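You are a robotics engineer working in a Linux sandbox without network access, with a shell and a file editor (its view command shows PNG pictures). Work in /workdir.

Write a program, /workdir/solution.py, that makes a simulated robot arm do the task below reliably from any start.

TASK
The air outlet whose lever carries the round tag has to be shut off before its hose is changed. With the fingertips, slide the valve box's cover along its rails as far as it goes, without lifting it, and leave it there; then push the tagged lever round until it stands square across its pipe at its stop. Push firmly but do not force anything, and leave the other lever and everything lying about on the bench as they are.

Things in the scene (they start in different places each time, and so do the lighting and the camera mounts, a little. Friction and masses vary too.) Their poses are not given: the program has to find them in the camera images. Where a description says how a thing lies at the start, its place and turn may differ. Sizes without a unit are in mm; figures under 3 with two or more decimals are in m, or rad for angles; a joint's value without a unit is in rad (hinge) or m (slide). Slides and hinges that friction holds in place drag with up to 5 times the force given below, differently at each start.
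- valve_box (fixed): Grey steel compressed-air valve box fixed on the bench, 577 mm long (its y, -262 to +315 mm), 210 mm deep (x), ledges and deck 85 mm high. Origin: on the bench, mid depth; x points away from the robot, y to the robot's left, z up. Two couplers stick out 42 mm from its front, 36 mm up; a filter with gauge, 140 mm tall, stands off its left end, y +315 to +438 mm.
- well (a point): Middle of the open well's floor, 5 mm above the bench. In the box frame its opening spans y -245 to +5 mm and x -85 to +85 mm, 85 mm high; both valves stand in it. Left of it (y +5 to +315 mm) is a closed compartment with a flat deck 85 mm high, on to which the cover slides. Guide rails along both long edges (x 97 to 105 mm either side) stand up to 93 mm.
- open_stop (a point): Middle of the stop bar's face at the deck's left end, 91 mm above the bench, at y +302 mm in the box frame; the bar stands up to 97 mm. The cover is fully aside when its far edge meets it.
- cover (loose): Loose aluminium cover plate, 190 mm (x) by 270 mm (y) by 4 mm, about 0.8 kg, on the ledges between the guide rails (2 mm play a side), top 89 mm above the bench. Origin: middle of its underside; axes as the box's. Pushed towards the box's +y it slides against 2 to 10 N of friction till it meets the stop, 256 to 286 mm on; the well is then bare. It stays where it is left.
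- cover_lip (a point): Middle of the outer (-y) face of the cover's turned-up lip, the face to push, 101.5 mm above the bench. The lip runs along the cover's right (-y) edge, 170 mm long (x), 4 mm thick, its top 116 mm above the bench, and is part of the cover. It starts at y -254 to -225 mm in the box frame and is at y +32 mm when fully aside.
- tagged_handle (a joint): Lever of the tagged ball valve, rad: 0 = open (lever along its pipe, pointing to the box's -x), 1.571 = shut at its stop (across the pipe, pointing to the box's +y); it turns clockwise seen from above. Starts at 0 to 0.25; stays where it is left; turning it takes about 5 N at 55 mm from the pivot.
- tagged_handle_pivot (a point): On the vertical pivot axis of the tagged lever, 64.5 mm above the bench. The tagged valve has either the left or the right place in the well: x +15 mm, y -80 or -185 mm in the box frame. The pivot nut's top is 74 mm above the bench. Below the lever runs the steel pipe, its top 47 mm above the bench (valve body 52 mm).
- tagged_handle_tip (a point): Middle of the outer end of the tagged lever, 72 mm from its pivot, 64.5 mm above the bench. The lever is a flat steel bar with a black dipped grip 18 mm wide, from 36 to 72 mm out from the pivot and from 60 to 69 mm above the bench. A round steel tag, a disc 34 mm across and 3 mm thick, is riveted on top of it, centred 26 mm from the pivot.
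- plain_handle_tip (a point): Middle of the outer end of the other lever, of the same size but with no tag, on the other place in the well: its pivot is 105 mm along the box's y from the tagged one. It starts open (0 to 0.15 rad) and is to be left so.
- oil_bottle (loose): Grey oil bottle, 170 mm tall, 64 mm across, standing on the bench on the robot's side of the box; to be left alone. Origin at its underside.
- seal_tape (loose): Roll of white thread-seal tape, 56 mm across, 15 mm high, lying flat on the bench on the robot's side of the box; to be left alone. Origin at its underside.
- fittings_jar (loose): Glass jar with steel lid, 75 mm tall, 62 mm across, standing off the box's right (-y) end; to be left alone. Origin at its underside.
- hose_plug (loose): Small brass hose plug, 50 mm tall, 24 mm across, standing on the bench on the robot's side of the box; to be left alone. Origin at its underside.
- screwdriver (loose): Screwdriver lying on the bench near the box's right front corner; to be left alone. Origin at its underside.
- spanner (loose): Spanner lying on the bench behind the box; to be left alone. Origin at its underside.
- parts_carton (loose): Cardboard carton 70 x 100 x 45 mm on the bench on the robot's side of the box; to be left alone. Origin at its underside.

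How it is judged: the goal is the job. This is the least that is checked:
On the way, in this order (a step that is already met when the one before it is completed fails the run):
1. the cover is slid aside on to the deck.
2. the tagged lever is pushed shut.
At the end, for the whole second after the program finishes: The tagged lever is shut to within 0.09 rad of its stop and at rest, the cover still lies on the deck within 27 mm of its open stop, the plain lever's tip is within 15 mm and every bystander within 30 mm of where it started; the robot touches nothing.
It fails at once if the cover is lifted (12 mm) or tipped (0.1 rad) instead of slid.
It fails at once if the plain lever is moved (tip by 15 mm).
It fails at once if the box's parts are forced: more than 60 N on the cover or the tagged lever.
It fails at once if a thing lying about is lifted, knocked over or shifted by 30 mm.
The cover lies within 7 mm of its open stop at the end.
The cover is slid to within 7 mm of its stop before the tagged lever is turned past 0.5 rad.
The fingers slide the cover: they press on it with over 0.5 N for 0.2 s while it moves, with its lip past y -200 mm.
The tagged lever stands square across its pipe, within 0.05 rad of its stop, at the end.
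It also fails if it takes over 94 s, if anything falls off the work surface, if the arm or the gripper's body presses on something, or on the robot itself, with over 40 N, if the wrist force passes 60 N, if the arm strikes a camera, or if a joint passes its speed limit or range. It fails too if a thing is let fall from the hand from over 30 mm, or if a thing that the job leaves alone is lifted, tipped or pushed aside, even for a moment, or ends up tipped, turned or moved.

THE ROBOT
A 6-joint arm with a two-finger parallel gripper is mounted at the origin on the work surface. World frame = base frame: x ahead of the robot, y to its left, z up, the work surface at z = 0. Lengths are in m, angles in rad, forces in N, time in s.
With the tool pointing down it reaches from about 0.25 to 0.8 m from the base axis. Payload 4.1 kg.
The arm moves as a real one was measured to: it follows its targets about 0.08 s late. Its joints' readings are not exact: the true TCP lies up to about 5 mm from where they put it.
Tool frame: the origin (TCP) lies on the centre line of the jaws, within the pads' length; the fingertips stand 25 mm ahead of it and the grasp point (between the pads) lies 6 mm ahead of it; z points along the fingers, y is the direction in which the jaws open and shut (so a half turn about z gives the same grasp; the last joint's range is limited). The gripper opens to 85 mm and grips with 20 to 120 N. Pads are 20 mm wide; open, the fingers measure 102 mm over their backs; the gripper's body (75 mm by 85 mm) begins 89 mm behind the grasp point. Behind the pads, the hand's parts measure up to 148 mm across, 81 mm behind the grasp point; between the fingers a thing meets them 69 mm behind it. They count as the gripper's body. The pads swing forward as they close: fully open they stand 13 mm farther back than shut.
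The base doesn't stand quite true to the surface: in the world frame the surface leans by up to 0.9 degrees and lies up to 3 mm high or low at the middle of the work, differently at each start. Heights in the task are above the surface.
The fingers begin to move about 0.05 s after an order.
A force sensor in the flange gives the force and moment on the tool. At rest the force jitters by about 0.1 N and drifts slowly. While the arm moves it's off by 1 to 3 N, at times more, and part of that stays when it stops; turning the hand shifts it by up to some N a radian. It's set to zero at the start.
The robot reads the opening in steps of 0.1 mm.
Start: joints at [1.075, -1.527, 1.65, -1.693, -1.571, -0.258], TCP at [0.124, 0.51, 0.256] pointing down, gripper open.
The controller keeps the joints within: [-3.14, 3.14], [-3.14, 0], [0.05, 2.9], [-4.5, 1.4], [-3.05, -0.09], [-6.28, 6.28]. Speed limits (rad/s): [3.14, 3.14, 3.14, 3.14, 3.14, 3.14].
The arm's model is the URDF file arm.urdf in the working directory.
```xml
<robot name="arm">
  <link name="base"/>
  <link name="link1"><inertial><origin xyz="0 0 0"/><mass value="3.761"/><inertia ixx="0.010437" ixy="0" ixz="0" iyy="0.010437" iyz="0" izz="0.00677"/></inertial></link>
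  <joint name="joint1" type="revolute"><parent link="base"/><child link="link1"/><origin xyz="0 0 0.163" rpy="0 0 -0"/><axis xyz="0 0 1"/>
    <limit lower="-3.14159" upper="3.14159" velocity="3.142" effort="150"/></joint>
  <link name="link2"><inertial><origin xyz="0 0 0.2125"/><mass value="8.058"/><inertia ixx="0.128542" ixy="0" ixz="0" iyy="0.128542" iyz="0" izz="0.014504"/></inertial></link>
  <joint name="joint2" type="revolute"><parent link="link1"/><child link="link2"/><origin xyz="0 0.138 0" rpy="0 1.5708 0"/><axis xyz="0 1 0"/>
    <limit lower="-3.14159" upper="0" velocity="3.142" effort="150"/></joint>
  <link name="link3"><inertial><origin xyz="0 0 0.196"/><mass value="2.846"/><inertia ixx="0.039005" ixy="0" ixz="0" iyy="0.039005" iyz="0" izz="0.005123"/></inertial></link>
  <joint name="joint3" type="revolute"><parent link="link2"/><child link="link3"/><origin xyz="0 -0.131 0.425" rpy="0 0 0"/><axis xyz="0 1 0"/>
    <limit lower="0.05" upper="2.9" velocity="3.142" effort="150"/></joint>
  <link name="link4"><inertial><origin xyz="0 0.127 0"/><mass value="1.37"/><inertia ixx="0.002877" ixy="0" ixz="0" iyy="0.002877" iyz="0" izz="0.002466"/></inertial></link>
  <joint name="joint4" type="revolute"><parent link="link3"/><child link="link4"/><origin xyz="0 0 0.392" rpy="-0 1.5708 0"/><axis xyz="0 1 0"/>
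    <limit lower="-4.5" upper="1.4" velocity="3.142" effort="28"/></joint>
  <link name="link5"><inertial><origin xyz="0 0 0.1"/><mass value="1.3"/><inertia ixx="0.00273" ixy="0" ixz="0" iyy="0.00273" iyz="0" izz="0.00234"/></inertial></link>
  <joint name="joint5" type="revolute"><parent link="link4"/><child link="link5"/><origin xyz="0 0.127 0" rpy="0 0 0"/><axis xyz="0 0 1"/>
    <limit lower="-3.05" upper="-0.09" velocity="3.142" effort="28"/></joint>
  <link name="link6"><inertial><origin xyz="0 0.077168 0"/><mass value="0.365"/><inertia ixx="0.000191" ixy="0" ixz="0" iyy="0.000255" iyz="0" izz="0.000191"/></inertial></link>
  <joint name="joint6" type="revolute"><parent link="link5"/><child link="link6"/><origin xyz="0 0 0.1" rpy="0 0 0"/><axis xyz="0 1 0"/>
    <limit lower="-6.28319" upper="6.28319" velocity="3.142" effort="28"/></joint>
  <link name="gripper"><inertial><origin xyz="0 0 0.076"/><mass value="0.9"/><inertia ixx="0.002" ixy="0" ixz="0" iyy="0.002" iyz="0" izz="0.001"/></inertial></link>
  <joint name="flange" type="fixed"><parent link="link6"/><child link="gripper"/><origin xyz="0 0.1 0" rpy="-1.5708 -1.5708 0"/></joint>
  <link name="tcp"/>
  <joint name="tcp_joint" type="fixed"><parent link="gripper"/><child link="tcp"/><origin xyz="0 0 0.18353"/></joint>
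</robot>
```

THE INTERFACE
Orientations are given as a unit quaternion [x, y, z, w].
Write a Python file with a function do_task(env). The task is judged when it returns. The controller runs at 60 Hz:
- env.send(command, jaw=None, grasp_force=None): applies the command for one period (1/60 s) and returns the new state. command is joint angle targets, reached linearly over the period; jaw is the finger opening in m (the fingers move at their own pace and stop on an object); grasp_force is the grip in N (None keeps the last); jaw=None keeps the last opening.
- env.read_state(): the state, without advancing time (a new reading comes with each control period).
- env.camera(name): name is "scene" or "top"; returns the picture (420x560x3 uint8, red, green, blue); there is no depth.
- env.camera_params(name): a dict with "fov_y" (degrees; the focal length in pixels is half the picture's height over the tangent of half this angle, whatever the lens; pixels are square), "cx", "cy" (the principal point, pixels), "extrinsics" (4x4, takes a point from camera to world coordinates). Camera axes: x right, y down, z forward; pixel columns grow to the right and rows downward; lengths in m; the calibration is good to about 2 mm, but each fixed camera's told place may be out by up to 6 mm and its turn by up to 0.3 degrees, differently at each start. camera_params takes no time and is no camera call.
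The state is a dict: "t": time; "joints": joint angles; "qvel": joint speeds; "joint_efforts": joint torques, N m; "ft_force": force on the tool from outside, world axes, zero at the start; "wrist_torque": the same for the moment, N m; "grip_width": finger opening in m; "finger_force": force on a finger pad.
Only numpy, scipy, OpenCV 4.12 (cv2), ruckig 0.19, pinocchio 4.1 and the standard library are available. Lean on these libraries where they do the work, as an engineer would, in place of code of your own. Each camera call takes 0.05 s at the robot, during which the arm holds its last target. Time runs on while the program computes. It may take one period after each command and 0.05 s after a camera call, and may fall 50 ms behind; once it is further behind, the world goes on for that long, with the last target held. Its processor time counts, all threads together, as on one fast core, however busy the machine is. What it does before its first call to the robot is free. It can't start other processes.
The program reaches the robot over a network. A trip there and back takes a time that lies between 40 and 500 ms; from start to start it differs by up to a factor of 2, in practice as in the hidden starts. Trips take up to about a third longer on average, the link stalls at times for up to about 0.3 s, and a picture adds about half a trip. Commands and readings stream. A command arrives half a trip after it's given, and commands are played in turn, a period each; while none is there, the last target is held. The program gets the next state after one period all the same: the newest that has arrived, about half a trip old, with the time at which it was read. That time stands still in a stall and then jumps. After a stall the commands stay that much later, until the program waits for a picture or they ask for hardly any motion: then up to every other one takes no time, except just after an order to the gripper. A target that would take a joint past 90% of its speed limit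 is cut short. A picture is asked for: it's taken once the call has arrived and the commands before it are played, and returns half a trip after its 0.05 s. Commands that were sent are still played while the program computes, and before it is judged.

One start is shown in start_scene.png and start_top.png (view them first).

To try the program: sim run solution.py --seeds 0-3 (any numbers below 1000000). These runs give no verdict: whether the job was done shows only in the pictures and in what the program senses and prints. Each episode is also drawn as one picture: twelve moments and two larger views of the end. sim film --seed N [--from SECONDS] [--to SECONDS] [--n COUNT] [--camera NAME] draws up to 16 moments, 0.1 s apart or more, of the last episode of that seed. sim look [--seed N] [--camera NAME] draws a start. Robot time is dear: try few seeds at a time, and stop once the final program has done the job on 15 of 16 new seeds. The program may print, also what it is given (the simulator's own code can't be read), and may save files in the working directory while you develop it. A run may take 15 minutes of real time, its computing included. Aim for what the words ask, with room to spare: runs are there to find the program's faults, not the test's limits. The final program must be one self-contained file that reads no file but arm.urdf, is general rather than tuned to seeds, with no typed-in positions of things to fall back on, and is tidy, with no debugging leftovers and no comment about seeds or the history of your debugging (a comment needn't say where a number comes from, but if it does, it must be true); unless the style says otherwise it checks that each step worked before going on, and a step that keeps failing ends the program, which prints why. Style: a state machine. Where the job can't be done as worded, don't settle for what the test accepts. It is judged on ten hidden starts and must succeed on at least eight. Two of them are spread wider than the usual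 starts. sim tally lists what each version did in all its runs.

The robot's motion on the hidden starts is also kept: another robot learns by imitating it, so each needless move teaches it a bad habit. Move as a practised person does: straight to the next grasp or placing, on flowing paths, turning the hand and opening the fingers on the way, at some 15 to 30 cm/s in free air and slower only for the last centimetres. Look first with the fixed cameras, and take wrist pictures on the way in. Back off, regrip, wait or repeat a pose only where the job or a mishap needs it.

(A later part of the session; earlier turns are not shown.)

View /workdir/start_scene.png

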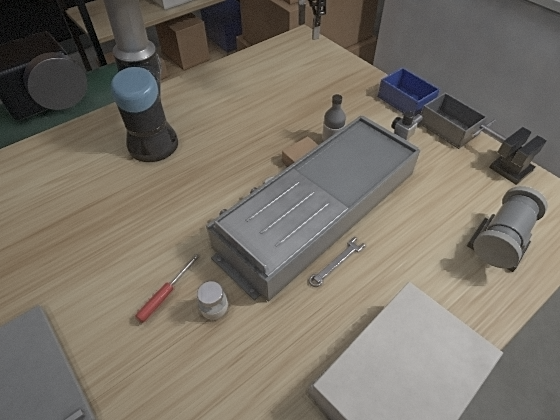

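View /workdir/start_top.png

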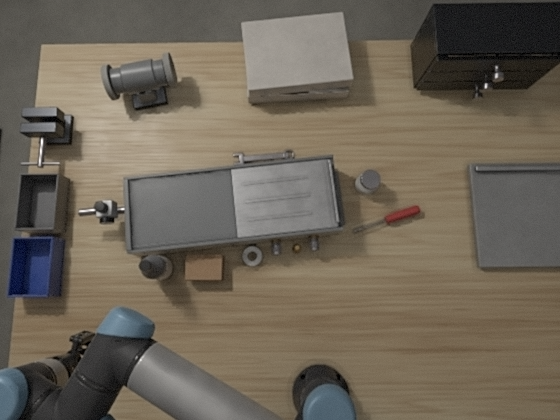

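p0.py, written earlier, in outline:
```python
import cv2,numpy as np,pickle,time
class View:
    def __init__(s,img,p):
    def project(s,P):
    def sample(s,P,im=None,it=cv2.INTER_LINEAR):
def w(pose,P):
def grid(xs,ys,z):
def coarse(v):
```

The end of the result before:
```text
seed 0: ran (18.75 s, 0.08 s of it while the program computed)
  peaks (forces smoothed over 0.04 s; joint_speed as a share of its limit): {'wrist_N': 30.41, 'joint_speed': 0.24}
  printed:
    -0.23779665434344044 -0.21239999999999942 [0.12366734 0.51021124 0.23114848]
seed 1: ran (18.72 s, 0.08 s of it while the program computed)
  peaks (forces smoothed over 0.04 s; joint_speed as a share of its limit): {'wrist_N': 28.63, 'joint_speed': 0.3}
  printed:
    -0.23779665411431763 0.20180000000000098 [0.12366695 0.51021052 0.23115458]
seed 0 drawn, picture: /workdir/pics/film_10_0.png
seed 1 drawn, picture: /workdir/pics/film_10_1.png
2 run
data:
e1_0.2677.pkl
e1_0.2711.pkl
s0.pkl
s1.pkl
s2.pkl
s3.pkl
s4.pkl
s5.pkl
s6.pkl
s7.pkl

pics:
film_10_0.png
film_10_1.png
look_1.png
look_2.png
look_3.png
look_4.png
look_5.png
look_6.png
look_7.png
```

```bash
cd /workdir; cat > an1.py <<'E'
from p0 import *
import glob
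np.set_printoptions(suppress=True,linewidth=200,precision=2)
rows=[]
for f in sorted(glob.glob('data/e1*')):
    D=pickle.load(open(f,'rb')); L=D['log']; pose=D['pose']
    inv=lambda P:w((0,0,-pose[2]),P-[pose[0],pose[1],0])*1000
    X=np.c_[L[:,:2],inv(L[:,2:5])[:,1],inv(L[:,5:8]),w((0,0,-pose[2]),L[:,8:11]),w((0,0,-pose[2]),L[:,11:14])]
    print(f); i1=np.argmax(L[:,0]==1); i3=np.argmax(L[:,0]==3); i4=np.argmax(L[:,0]==4)
    print(X[:i1:25]);print(X[i1:i1+130:3]);print(X[i1+130:i4-70:15]);print(X[i4-70::4])
    r=[]
    for n,p in zip(('top1','scene1'),D['poses']):
        v=View(*D[n]); G=w(p,grid(np.arange(.14,-.14,-.0005),np.arange(.12,-.28,-.0005),.069))
        r.append(cv2.convertScaleAbs(v.sample(G,it=cv2.INTER_CUBIC)[...,::-1],alpha=1.5))
    rows.append(np.hstack(r))
cv2.imwrite('a.png',np.vstack(rows))
E
python an1.py
```

View /workdir/a.png

View /workdir/pics/film_10_0.png

```text
data/e1_0.2677.pkl
[[   0.      0.81  368.15 -299.03  368.16  231.15    0.05    0.03    0.11    0.     -0.      0.01]
 [   0.      1.27  338.85 -298.54  367.37  231.17   -0.24    0.65    0.26    0.07    0.03    0.01]
 [   0.      1.67  243.63 -274.54  329.45  232.56   -0.24    0.98   -0.16   -0.05   -0.05    0.01]
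 [   0.      2.11  134.87 -212.29  226.66  234.92    0.11    1.21   -0.08    0.01   -0.01   -0.01]
 [   0.      2.53   23.65 -150.19  115.35  234.3     0.62    2.03    0.12   -0.      0.     -0.  ]
 [   0.      2.94  -90.19  -95.46    5.93  229.05    0.68    1.44    0.61   -0.     -0.01    0.  ]
 [   0.      3.37 -205.05  -46.72 -108.27  215.37    1.3     2.16   -0.32    0.01   -0.01   -0.02]
 [   0.      3.77 -281.    -10.79 -220.31  182.76    2.98    2.41    0.48   -0.04   -0.03   -0.03]]
[[   1.      4.17 -285.     -0.22 -282.18  121.33    2.35    1.88   -0.11   -0.06   -0.01   -0.03]
 [   1.      4.22 -284.8    -0.18 -283.65  115.22    2.38    1.4    -0.35   -0.04    0.     -0.03]
 [   1.      4.27 -283.95   -0.17 -284.42  110.25    2.85    1.76   -0.01   -0.02   -0.     -0.04]
 [   1.      4.32 -282.31   -0.17 -284.78  106.55    2.92    1.82   -0.23   -0.02   -0.     -0.03]
 [   1.      4.38 -280.33   -0.15 -284.92  103.7     2.61    2.11   -0.03    0.     -0.     -0.02]
 [   1.      4.42 -278.33   -0.13 -284.95  102.62    2.52    1.82   -0.06    0.      0.     -0.03]
 [   1.      4.47 -276.33   -0.11 -284.95  102.05    2.42    1.94   -0.16   -0.01    0.01   -0.03]
 [   1.      4.53 -274.33   -0.03 -284.79  101.94    2.79    1.69    0.07   -0.02   -0.     -0.03]
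 [   1.      4.58 -272.33   -0.02 -284.3   101.95    2.97    1.72    0.37   -0.01    0.01   -0.03]
 [   1.      4.62 -270.33   -0.01 -283.58  101.97    2.45    1.33    0.32   -0.04   -0.01   -0.03]
 [   1.      4.67 -268.33   -0.01 -282.19  101.98    2.56    1.38   -0.05   -0.03   -0.     -0.05]
 [   1.      4.72 -266.33   -0.01 -280.03  101.97    2.67    1.68    0.13   -0.02    0.     -0.04]
 [   1.      4.75 -264.33   -0.01 -279.05  101.99    2.95    1.95    0.39   -0.01   -0.01   -0.04]
 [   1.      4.8  -262.33   -0.01 -277.05  101.99    3.01    1.92    0.36    0.     -0.     -0.04]
 [   1.      4.87 -260.33   -0.   -274.37  101.99    2.96    1.45    0.18   -0.     -0.01   -0.04]
 [   1.      4.92 -258.33   -0.   -272.37  102.      2.43    1.62   -0.35   -0.01    0.     -0.03]
 [   1.      4.97 -256.33    0.   -270.37  102.      2.36    0.97   -0.14   -0.01   -0.     -0.03]
 [   1.      5.02 -254.33    0.   -268.37  102.      2.59    1.41    0.49    0.      0.     -0.05]
 [   1.      5.07 -252.33    0.   -266.36  102.      2.3     1.45    0.06   -0.     -0.01   -0.04]
 [   1.      5.12 -250.33    0.   -264.04  102.      2.93    1.59    0.56    0.      0.01   -0.03]
 [   1.      5.17 -248.33   -0.   -262.54  102.      2.55    1.91    0.31    0.     -0.01   -0.03]
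 [   1.      5.22 -246.33    0.   -260.87  102.      2.83    1.98    0.1    -0.01   -0.01   -0.03]
 [   1.      5.28 -244.33   -0.02 -258.52  102.01    2.43    0.15   -0.78   -0.47   -0.01   -0.02]
 [   1.      5.33 -242.33   -0.01 -256.88  102.01    2.19    0.29    0.09   -0.46    0.01   -0.04]
 [   1.      5.38 -240.33   -0.01 -254.88  102.02    2.36    0.06   -0.69   -0.44   -0.     -0.03]
 [   1.      5.42 -238.33   -0.01 -252.88  102.02    2.42   -0.07   -0.64   -0.44    0.     -0.04]
 [   1.      5.47 -236.33   -0.02 -250.88  102.02    2.36    0.17   -0.45   -0.44    0.01   -0.03]
 [   1.      5.51 -234.33   -0.01 -249.55  102.02    2.6     0.17   -0.27   -0.45    0.01   -0.04]
 [   1.      5.56 -232.33   -0.01 -247.55  102.02    3.16    0.05   -0.12   -0.44    0.01   -0.04]
 [   1.      5.61 -230.33   -0.   -245.55  102.02    2.27    0.56   -0.44   -0.44    0.01   -0.03]
 [   1.      5.65 -228.33   -0.01 -243.88  102.03    2.49    0.29   -0.87   -0.45    0.01   -0.02]
 [   1.      5.7  -226.33   -0.01 -241.89  102.02    2.3     0.05   -0.42   -0.45    0.01   -0.03]
 [   1.      5.78 -224.33   -0.01 -238.55  102.02    2.72   -0.02   -0.5    -0.44    0.     -0.04]
 [   1.      5.83 -222.38   -0.01 -236.55  102.02    2.64    0.14   -0.23   -0.44    0.     -0.02]
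 [   1.      5.88 -220.85   -0.   -234.89  102.03    2.28    0.16   -0.39   -0.45   -0.     -0.03]
 [   1.      5.92 -220.13   -0.01 -233.22  102.02    2.15    0.53   -0.39   -0.44   -0.     -0.03]
 [   1.      5.92 -220.     -0.   -232.89  102.02    2.16    0.82   -0.6    -0.45    0.     -0.02]
 [   2.      5.97 -219.98   -0.01 -230.88  102.02    1.6     0.32   -0.28   -0.45    0.01   -0.02]
 [   2.      6.06 -219.61   -0.01 -227.55  102.02    2.9    -0.16    0.     -0.45   -0.     -0.04]
 [   2.      6.11 -218.42    0.   -225.55  102.03    2.47    0.69   -0.4    -0.46    0.     -0.03]
 [   2.      6.17 -216.02   -0.   -222.97  102.03    2.11    0.52   -0.2    -0.39    0.01   -0.03]
 [   2.      6.22 -212.38   -0.   -221.64  102.03    2.32    1.17    0.11   -0.33   -0.     -0.02]
 [   2.      6.27 -207.54   -0.01 -220.64  102.03    2.14    1.09   -0.15   -0.33    0.01   -0.02]
 [   2.      6.32 -201.88    0.   -220.25  102.03    2.05    0.68   -0.64   -0.4     0.01   -0.03]]
[[   2.      6.35 -199.9    -0.   -220.17  102.03    2.09    0.3    -0.62   -0.44    0.     -0.03]
 [   2.      6.58 -169.9     0.02 -212.41  102.03    2.3    -0.83    0.45   -0.67   -0.     -0.03]
 [   2.      6.84 -139.9     0.04 -183.22  102.05    2.54    0.66   -0.97   -0.46   -0.     -0.04]
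 [   2.      7.09 -109.9     0.07 -153.22  102.08    2.46    0.37    0.52   -0.48   -0.01   -0.04]
 [   2.      7.34  -79.9     0.1  -123.23  102.11    2.18   -0.      1.12   -0.5    -0.01   -0.04]
 [   2.      7.59  -49.9     0.14  -93.25  102.15    2.54   -0.21    1.15   -0.53   -0.02   -0.04]
 [   2.      7.84  -19.9     0.15  -63.24  102.16    2.31    0.78    1.84   -0.52   -0.02   -0.04]
 [   2.      8.05    1.75    0.17  -38.25  102.17    2.01    0.71    1.33   -0.52   -0.01   -0.04]
 [   3.      8.35    3.      0.11   -4.36  102.13    2.01    0.93    1.07   -0.3    -0.02   -0.03]
 [   3.      8.58    3.      0.12    2.81  102.13    2.6     0.08    1.44   -0.49   -0.06   -0.03]
 [   3.      8.82    3.      0.12    2.81  102.13    2.46    0.16    1.59   -0.43   -0.04   -0.03]
 [   3.      9.09    3.6     0.13    2.81  102.13    2.47    0.23    1.5    -0.44   -0.04   -0.03]
 [   3.      9.32    4.35    0.13    3.14  102.14    2.42    0.35    1.58   -0.5    -0.05   -0.03]
 [   3.      9.58    5.1     0.13    3.87  102.13    2.55    0.21    1.62   -0.51   -0.05   -0.04]
 [   3.      9.84    5.85    0.13    4.67  102.14    2.52    0.06    1.83   -0.51   -0.06   -0.04]
 [   3.     10.08    6.6     0.14    5.42  102.14    2.84   -0.19    1.67   -0.52   -0.07   -0.04]
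 [   3.     10.35    7.35    0.14    6.21  102.14    2.62   -0.4     1.58   -0.52   -0.08   -0.03]
 [   3.     10.54    8.1     0.14    6.77  102.15    2.87   -0.15    1.52   -0.52   -0.08   -0.05]
 [   3.     10.83    8.85    0.15    7.63  102.15    3.17   -0.32    1.33   -0.52   -0.09   -0.05]
 [   3.     11.09    9.6     0.15    8.45  102.15    3.16   -0.25    1.36   -0.53   -0.11   -0.04]
 [   3.     11.31   10.35    0.16    9.08  102.16    3.1    -0.28    1.26   -0.52   -0.11   -0.04]
 [   3.     11.56   11.1     0.16    9.84  102.15    3.32   -0.4     1.38   -0.53   -0.12   -0.04]
 [   3.     11.82   11.85    0.16   10.61  102.15    3.08   -0.46    1.12   -0.52   -0.14   -0.05]
 [   3.     12.09   12.6     0.17   11.44  102.15    3.29   -0.69    1.39   -0.54   -0.13   -0.05]
 [   3.     12.35   13.35    0.17   12.2   102.15    3.19   -0.71    1.51   -0.54   -0.14   -0.04]
 [   3.     12.59   14.1     0.18   12.94  102.17    3.24    0.15    1.87   -0.53   -0.16   -0.05]
 [   3.     12.85   14.85    0.18   13.7   102.17    3.27    0.08    1.9    -0.54   -0.16   -0.04]
 [   3.     13.07   15.6     0.18   14.36  102.16    3.09    0.13    1.82   -0.53   -0.19   -0.04]
 [   3.     13.31   16.35    0.18   14.99  102.16    3.29   -0.24    1.77   -0.55   -0.19   -0.04]
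 [   3.     13.59   17.1     0.19   15.91  102.17    3.48   -0.43    1.81   -0.55   -0.2    -0.04]
 [   3.     13.82   17.85    0.2    16.6   102.17    3.58    0.01    1.05   -0.55   -0.21   -0.04]]
[[  3.    14.03  18.4    0.2   17.19 102.17   3.55  -0.29   1.13  -0.56  -0.21  -0.05]
 [  3.    14.09  18.6    0.2   17.28 102.17   3.22  -1.37   1.62  -0.96  -0.2   -0.03]
 [  3.    14.13  18.8    0.22  17.31 102.18   3.21  -1.83   1.39  -1.13  -0.2   -0.04]
 [  3.    14.22  19.     0.25  17.43 102.19   4.09  -3.21   1.05  -1.54  -0.39  -0.05]
 [  3.    14.29  19.2    0.3   17.53 102.19   4.49  -3.65   1.    -1.75  -0.49  -0.04]
 [  3.    14.33  19.4    0.32  17.61 102.2    4.44  -4.78   0.69  -1.9   -0.58  -0.05]
 [  3.    14.43  19.6    0.36  17.76 102.2    4.64  -6.05   0.5   -2.34  -0.59  -0.04]
 [  3.    14.49  19.8    0.37  17.8  102.2    4.4   -7.25   0.98  -2.73  -0.57  -0.03]
 [  3.    14.55  20.     0.38  17.84 102.21   4.21  -8.28   0.76  -3.06  -0.54  -0.04]
 [  3.    14.62  20.2    0.39  17.89 102.21   4.16  -9.7    0.89  -3.48  -0.48  -0.04]
 [  3.    14.66  20.4    0.39  17.91 102.21   3.98 -10.5    0.99  -3.75  -0.45  -0.03]
 [  3.    14.72  20.6    0.4   17.95 102.22   3.84 -11.83   1.29  -4.12  -0.41  -0.02]
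 [  3.    14.82  20.8    0.41  18.   102.22   3.62 -14.04   1.68  -4.7   -0.34  -0.02]
 [  3.    14.89  21.     0.41  18.04 102.23   3.59 -14.95   1.45  -5.06  -0.29  -0.01]
 [  3.    14.93  21.2    0.42  18.07 102.24   3.21 -15.55   1.9   -5.29  -0.25  -0.01]
 [  3.    14.97  21.4    0.42  18.09 102.23   3.35 -16.66   2.01  -5.54  -0.22  -0.02]
 [  3.    15.08  21.6    0.43  18.15 102.24   2.9  -19.02   2.28  -6.18  -0.13  -0.01]
 [  3.    15.17  21.8    0.43  18.19 102.24   2.56 -19.98   2.43  -6.52  -0.09   0.01]
 [  4.    15.22  21.85   0.44  18.22 102.25   2.48 -20.92   2.36  -6.83  -0.04  -0.  ]
 [  4.    15.28  21.85   0.44  18.27 102.26   2.26 -22.9    2.4   -7.35   0.02   0.01]
 [  4.    15.36  21.85   0.45  18.32 102.26   2.16 -24.45   2.81  -7.83   0.1   -0.  ]
 [  4.    15.42  21.85   0.46  18.35 102.27   2.1  -25.74   3.05  -8.18   0.14   0.01]
 [  4.    15.48  21.85   0.46  18.38 102.27   1.85 -26.76   3.13  -8.48   0.19   0.02]
 [  4.    15.53  21.85   0.46  18.38 102.27   1.82 -26.77   3.02  -8.51   0.2    0.02]
 [  4.    15.62  21.85   0.46  18.38 102.27   1.87 -26.79   3.16  -8.5    0.21   0.02]
 [  4.    15.69  21.85   0.46  18.38 102.27   1.99 -26.82   3.09  -8.49   0.21   0.02]
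 [  4.    15.76  21.85   0.46  18.38 102.27   1.74 -26.71   3.09  -8.5    0.21   0.02]
 [  4.    15.82  21.85   0.46  18.38 102.27   1.92 -26.83   3.04  -8.5    0.22   0.02]
 [  4.    15.89  21.85   0.46  18.38 102.27   1.7  -26.7    2.93  -8.5    0.21   0.02]
 [  4.    15.96  21.85   0.46  18.38 102.27   1.55 -26.7    3.24  -8.5    0.21   0.02]
 [  5.    16.    21.85   0.46  18.38 102.26   1.68 -26.83   3.03  -8.5    0.21   0.02]
 [  5.    16.08  21.46   0.46  18.38 102.27   1.85 -26.8    3.11  -8.49   0.21   0.02]
 [  5.    16.16  19.7    0.46  18.38 102.27   1.77 -26.77   2.95  -8.49   0.22   0.02]
 [  5.    16.23  16.79   0.46  18.38 102.27   1.54 -26.62   3.24  -8.5    0.22   0.03]
 [  5.    16.28  13.91   0.46  18.38 102.27   1.71 -26.9    2.96  -8.49   0.22   0.03]
 [  5.    16.32  12.2    0.47  18.36 102.27   1.83 -26.44   3.16  -8.47   0.22   0.01]
 [  5.    16.43  11.85   0.46  18.   102.26   3.12 -17.58   1.72  -5.68  -0.18  -0.  ]]
data/e1_0.2711.pkl
[[   0.      1.07  274.19 -481.15  274.19  231.15   -0.01    0.06    0.01   -0.     -0.     -0.  ]
 [   0.      1.52  252.77 -481.09  274.16  231.15   -0.11    0.16   -0.27    0.02   -0.      0.01]
 [   0.      1.88  182.06 -460.48  257.98  231.87   -0.64    0.7    -0.57    0.06    0.08    0.  ]
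 [   0.      2.33   98.95 -371.52  185.54  234.47   -0.39    1.7    -0.25    0.01    0.02   -0.01]
 [   0.      2.76   10.84 -287.18  111.15  235.04    0.21    1.78   -1.07    0.01   -0.01   -0.01]
 [   0.      3.17  -83.59 -197.82   23.83  232.45   -0.97    0.24   -0.55    0.01    0.02   -0.  ]
 [   0.      3.58 -185.47 -116.89  -67.67  224.33   -0.39    0.37    0.03    0.03    0.02   -0.01]
 [   0.      4.   -274.15  -45.97 -168.4   204.3    -1.45    1.1    -0.06    0.02    0.     -0.  ]
 [   0.      4.38 -285.     -4.68 -259.6   157.55   -1.39   -0.17    0.06   -0.12   -0.02   -0.01]]
[[   1.      4.49 -285.     -1.28 -274.5   138.98   -0.11   -0.01   -0.25   -0.12   -0.01   -0.01]
 [   1.      4.54 -284.8    -0.64 -278.73  130.89   -0.11    0.47   -0.4    -0.08    0.01    0.  ]
 [   1.      4.58 -283.95   -0.36 -281.17  124.68   -0.09   -0.38   -0.22   -0.09    0.02   -0.01]
 [   1.      4.62 -282.31   -0.25 -282.54  120.16   -0.67   -0.6    -0.24   -0.08    0.04   -0.  ]
 [   1.      4.67 -280.33   -0.17 -283.86  114.27   -0.34   -0.6    -0.84   -0.05    0.02   -0.  ]
 [   1.      4.73 -278.33   -0.17 -284.67  108.2    -0.09   -0.25   -0.04   -0.04    0.04    0.01]
 [   1.      4.78 -276.33   -0.19 -284.88  105.21   -0.73   -0.23   -0.46   -0.02    0.03    0.01]
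 [   1.      4.83 -274.33   -0.1  -284.97  103.38   -0.35    0.05   -0.17   -0.01    0.01   -0.01]
 [   1.      4.9  -272.33   -0.12 -284.98  102.19   -0.39    0.19   -0.09   -0.02    0.03   -0.  ]
 [   1.      4.95 -270.33   -0.07 -284.87  101.98   -0.44    0.27    0.     -0.03    0.02   -0.  ]
 [   1.      4.97 -268.33   -0.05 -284.76  101.96   -0.53   -0.26   -0.16   -0.05    0.04    0.  ]
 [   1.      5.03 -266.33   -0.02 -284.12  101.97   -0.59   -0.33    0.03   -0.07    0.04   -0.  ]
 [   1.      5.08 -264.33   -0.01 -282.51  101.97   -0.4    -0.39   -0.03   -0.05    0.03   -0.  ]
 [   1.      5.13 -262.33   -0.   -280.69  101.98   -0.9    -0.68   -0.4    -0.03    0.02    0.02]
 [   1.      5.17 -260.33    0.   -279.05  101.99   -0.8    -1.13    0.04   -0.03    0.03   -0.  ]
 [   1.      5.22 -258.33    0.   -277.05  102.     -0.04   -0.53    0.21   -0.04    0.04   -0.01]
 [   1.      5.29 -256.33   -0.   -274.38  102.     -0.2    -0.45   -0.09   -0.02    0.02   -0.  ]
 [   1.      5.34 -254.33    0.   -272.37  102.     -0.55   -0.15   -0.07   -0.01    0.02    0.  ]
 [   1.      5.36 -252.33    0.01 -271.71  102.     -0.55   -0.11    0.34   -0.02    0.03    0.01]
 [   1.      5.39 -250.33    0.   -270.37  102.     -0.56    0.02   -0.16   -0.03    0.02    0.01]
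 [   1.      5.44 -248.33    0.   -268.37  102.     -0.59   -0.7     0.28   -0.04    0.02   -0.  ]
 [   1.      5.55 -246.33    0.01 -264.04  102.     -0.36   -0.12    0.52   -0.02    0.02   -0.  ]
 [   1.      5.6  -244.33    0.   -262.03  102.     -0.76   -0.35    0.05   -0.03    0.02    0.  ]
 [   1.      5.65 -242.33    0.   -260.03  102.     -0.87   -0.35    0.23   -0.03    0.02    0.  ]
 [   1.      5.68 -240.33    0.   -258.7   102.     -0.13   -0.36    0.26   -0.04    0.03    0.01]
 [   1.      5.73 -238.33    0.01 -256.7   102.      0.21   -0.55    0.79   -0.03    0.01    0.  ]
 [   1.      5.8  -236.33    0.   -254.04  102.     -0.45   -0.12   -0.2    -0.02    0.03   -0.  ]
 [   1.      5.85 -234.33    0.01 -252.04  102.01   -0.25   -0.16   -0.27   -0.01    0.03   -0.  ]
 [   1.      5.89 -232.33    0.   -250.37  102.     -0.21   -0.75    0.17   -0.02    0.01    0.  ]
 [   1.      5.94 -230.33    0.   -248.51  102.01    0.21   -1.4    -0.31   -0.28   -0.01    0.  ]
 [   1.      5.98 -228.33    0.01 -246.86  102.02   -0.52   -1.32    0.5    -0.39    0.05    0.01]
 [   1.      6.03 -226.33    0.02 -244.86  102.03   -0.38   -1.42    0.2    -0.44    0.04    0.01]
 [   1.      6.09 -224.33    0.04 -242.54  102.05   -0.27   -1.35   -0.1    -0.44    0.03    0.01]
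 [   1.      6.14 -222.38    0.05 -240.55  102.06   -0.61   -1.7     0.69   -0.45    0.03    0.01]
 [   1.      6.19 -220.85    0.06 -238.56  102.07   -0.27   -2.07    0.68   -0.45    0.02    0.01]
 [   1.      6.24 -220.13    0.06 -236.96  102.08   -0.73   -2.13    0.65   -0.53    0.04    0.02]
 [   1.      6.26 -220.      0.07 -236.48  102.09   -0.62   -2.48    0.73   -0.54    0.04    0.01]
 [   2.      6.31 -219.98    0.08 -234.8   102.1    -0.86   -2.16    0.94   -0.51    0.04    0.02]
 [   2.      6.39 -219.61    0.1  -231.57  102.12   -0.26   -2.22    1.39   -0.49    0.03    0.01]
 [   2.      6.44 -218.42    0.11 -229.58  102.13   -0.69   -1.85    1.28   -0.5     0.03    0.01]
 [   2.      6.49 -216.02    0.11 -227.58  102.14   -0.78   -1.94    1.15   -0.48    0.04    0.02]
 [   2.      6.53 -212.38    0.11 -225.91  102.13   -0.7    -2.45    1.46   -0.49    0.04    0.02]
 [   2.      6.58 -207.54    0.11 -223.93  102.13   -0.66   -1.76    1.34   -0.45    0.03    0.  ]
 [   2.      6.64 -201.88    0.1  -221.9   102.13   -0.37   -1.35    1.35   -0.36    0.03    0.01]]
[[   2.      6.66 -199.9     0.09 -221.45  102.12   -0.14   -0.83    1.23   -0.34    0.03    0.  ]
 [   2.      6.91 -169.9     0.14 -216.47  102.15   -1.03   -2.72    2.4    -0.7     0.05    0.01]
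 [   2.      7.17 -139.9     0.14 -190.24  102.14   -0.35   -1.08    2.4    -0.47    0.02    0.  ]
 [   2.      7.4  -109.9     0.14 -162.2   102.13   -0.48   -1.91    2.02   -0.49    0.01    0.  ]
 [   2.      7.61  -79.9     0.12 -139.46  102.11   -0.55   -2.62    1.32   -0.64    0.03   -0.01]
 [   2.      7.9   -49.9     0.14 -105.2   102.12   -0.51   -1.21    1.71   -0.48    0.      0.  ]
 [   2.      8.16  -19.9     0.14  -75.2   102.11   -0.68   -2.21    1.22   -0.49    0.      0.01]
 [   2.      8.42    1.75    0.14  -44.19  102.12   -0.75   -2.14    1.71   -0.49    0.03    0.01]
 [   3.      8.65    3.      0.14  -16.24  102.12   -0.2    -2.79    0.83   -0.43    0.02    0.  ]
 [   3.      8.92    3.      0.07    2.41  102.07   -0.57   -1.38    1.28   -0.36    0.      0.01]
 [   3.      9.12    3.      0.08    2.87  102.07   -0.67   -2.14    1.03   -0.43    0.05    0.01]
 [   3.      9.4     3.6     0.08    2.87  102.08   -0.49   -1.98    1.1    -0.41    0.05    0.01]
 [   3.      9.67    4.35    0.09    2.97  102.07   -0.84   -2.5     1.24   -0.47    0.03    0.01]
 [   3.      9.89    5.1     0.09    3.64  102.08   -0.66   -2.45    1.36   -0.46    0.02    0.01]
 [   3.     10.17    5.85    0.1     4.46  102.09   -0.63   -1.92    1.57   -0.48    0.02    0.01]
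 [   3.     10.42    6.6     0.11    5.17  102.09   -0.48   -2.16    1.78   -0.48    0.02    0.01]
 [   3.     10.66    7.35    0.11    5.89  102.11    0.02   -2.17    1.63   -0.49    0.01    0.  ]
 [   3.     10.9     8.1     0.12    6.59  102.11   -0.36   -1.74    1.89   -0.48    0.02    0.  ]
 [   3.     11.1     8.85    0.12    7.19  102.11   -0.39   -2.22    1.48   -0.48    0.01    0.01]
 [   3.     11.4     9.6     0.13    8.11  102.12   -0.83   -2.17    1.6    -0.49    0.02    0.  ]
 [   3.     11.67   10.35    0.12    8.92  102.12   -0.67   -2.04    1.31   -0.45    0.01    0.01]
 [   3.     11.9    11.1     0.12    9.63  102.12   -0.06   -1.92    1.23   -0.48    0.     -0.  ]
 [   3.     12.17   11.85    0.12   10.43  102.12   -0.26   -1.97    1.22   -0.48    0.01    0.01]
 [   3.     12.38   12.6     0.13   11.06  102.12   -0.63   -1.63    1.31   -0.48    0.01    0.01]
 [   3.     12.62   13.35    0.13   11.74  102.13   -0.25   -1.72    1.69   -0.48    0.01    0.  ]
 [   3.     12.88   14.1     0.13   12.59  102.13   -0.35   -1.55    1.55   -0.48    0.01    0.01]
 [   3.     13.15   14.85    0.13   13.37  102.13    0.13   -1.81    1.57   -0.47   -0.      0.  ]
 [   3.     13.38   15.6     0.13   14.02  102.12   -0.3    -1.84    1.53   -0.48    0.01    0.01]
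 [   3.     13.67   16.35    0.13   14.96  102.12   -0.41   -1.95    1.55   -0.49    0.01    0.  ]]
[[  3.    13.73  16.55   0.13  15.14 102.12  -0.31  -1.93   1.75  -0.49   0.02  -0.  ]
 [  3.    13.76  16.75   0.13  15.22 102.13  -0.4   -2.02   1.51  -0.5    0.01   0.01]
 [  3.    13.82  16.95   0.14  15.37 102.13  -0.41  -2.94   1.93  -0.77   0.01   0.01]
 [  3.    13.93  17.15   0.21  15.5  102.14   0.22  -4.36   2.01  -1.16  -0.18  -0.01]
 [  3.    13.98  17.35   0.26  15.58 102.14   0.36  -4.72   1.92  -1.32  -0.27   0.  ]
 [  3.    14.06  17.55   0.3   15.66 102.15   0.55  -5.06   1.7   -1.47  -0.35  -0.01]
 [  3.    14.12  17.75   0.35  15.78 102.15   0.91  -5.78   1.52  -1.67  -0.46  -0.01]
 [  3.    14.18  17.95   0.38  15.93 102.16   1.08  -5.82   1.47  -1.71  -0.52  -0.  ]
 [  3.    14.24  18.15   0.39  16.09 102.15   1.2   -6.25   1.75  -1.8   -0.5    0.01]
 [  3.    14.32  18.35   0.42  16.23 102.16   1.36  -7.48   1.7   -2.17  -0.55   0.01]
 [  3.    14.38  18.55   0.44  16.29 102.16   0.96  -9.41   2.21  -2.65  -0.46   0.01]
 [  3.    14.47  18.75   0.47  16.35 102.17   0.58 -11.44   3.19  -3.25  -0.32   0.02]
 [  3.    14.53  18.95   0.48  16.38 102.17   0.53 -12.62   3.79  -3.63  -0.24   0.05]
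 [  3.    14.59  19.15   0.48  16.42 102.18  -0.1  -13.84   3.78  -4.    -0.13   0.04]
 [  3.    14.64  19.35   0.49  16.44 102.18  -0.33 -15.35   4.16  -4.32  -0.06   0.04]
 [  3.    14.71  19.55   0.5   16.49 102.17  -0.59 -16.58   4.84  -4.76   0.05   0.04]
 [  3.    14.75  19.75   0.5   16.51 102.17  -1.04 -17.66   5.22  -5.03   0.12   0.06]
 [  3.    14.82  19.95   0.52  16.55 102.18  -1.3  -19.03   5.7   -5.46   0.22   0.06]
 [  4.    14.93  20.     0.53  16.6  102.19  -1.53 -20.96   6.34  -6.04   0.37   0.07]
 [  4.    15.    20.     0.54  16.64 102.19  -2.2  -22.59   6.93  -6.49   0.51   0.09]
 [  4.    15.04  20.     0.54  16.66 102.19  -2.52 -23.49   7.21  -6.76   0.57   0.08]
 [  4.    15.11  20.     0.56  16.72 102.2   -2.76 -25.4    7.99  -7.38   0.7    0.08]
 [  4.    15.2   20.     0.56  16.77 102.2   -3.56 -27.87   9.    -7.98   0.86   0.1 ]
 [  4.    15.27  20.     0.58  16.81 102.21  -3.68 -29.06   9.56  -8.38   0.97   0.11]
 [  4.    15.32  20.     0.58  16.81 102.21  -3.68 -29.34   9.64  -8.44   1.     0.1 ]
 [  4.    15.32  20.     0.58  16.81 102.21  -3.81 -29.23   9.54  -8.44   1.     0.1 ]
 [  4.    15.39  20.     0.59  16.81 102.22  -3.9  -29.28   9.49  -8.45   1.01   0.12]
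 [  4.    15.51  20.     0.58  16.81 102.21  -3.87 -29.33   9.38  -8.44   1.01   0.09]
 [  4.    15.57  20.     0.58  16.81 102.21  -3.89 -29.3    9.79  -8.43   1.01   0.11]
 [  4.    15.65  20.     0.58  16.81 102.21  -3.7  -29.38   9.47  -8.44   1.01   0.11]
 [  5.    15.72  20.     0.58  16.81 102.21  -3.89 -29.34   9.5   -8.43   1.01   0.1 ]
 [  5.    15.79  19.61   0.58  16.8  102.21  -3.68 -29.11   9.39  -8.43   1.01   0.12]
 [  5.    15.87  17.85   0.58  16.81 102.21  -3.92 -29.1    9.56  -8.44   1.01   0.1 ]
 [  5.    15.92  14.94   0.58  16.81 102.21  -3.89 -29.37   9.51  -8.44   1.01   0.1 ]
 [  5.    15.98  12.06   0.58  16.81 102.21  -3.76 -29.04   9.41  -8.44   1.01   0.11]
 [  5.    16.02  10.35   0.58  16.81 102.21  -3.66 -29.36   9.57  -8.44   1.01   0.11]
 [  5.    16.09  10.     0.58  16.8  102.21  -3.85 -29.26   9.64  -8.43   1.01   0.11]]
```

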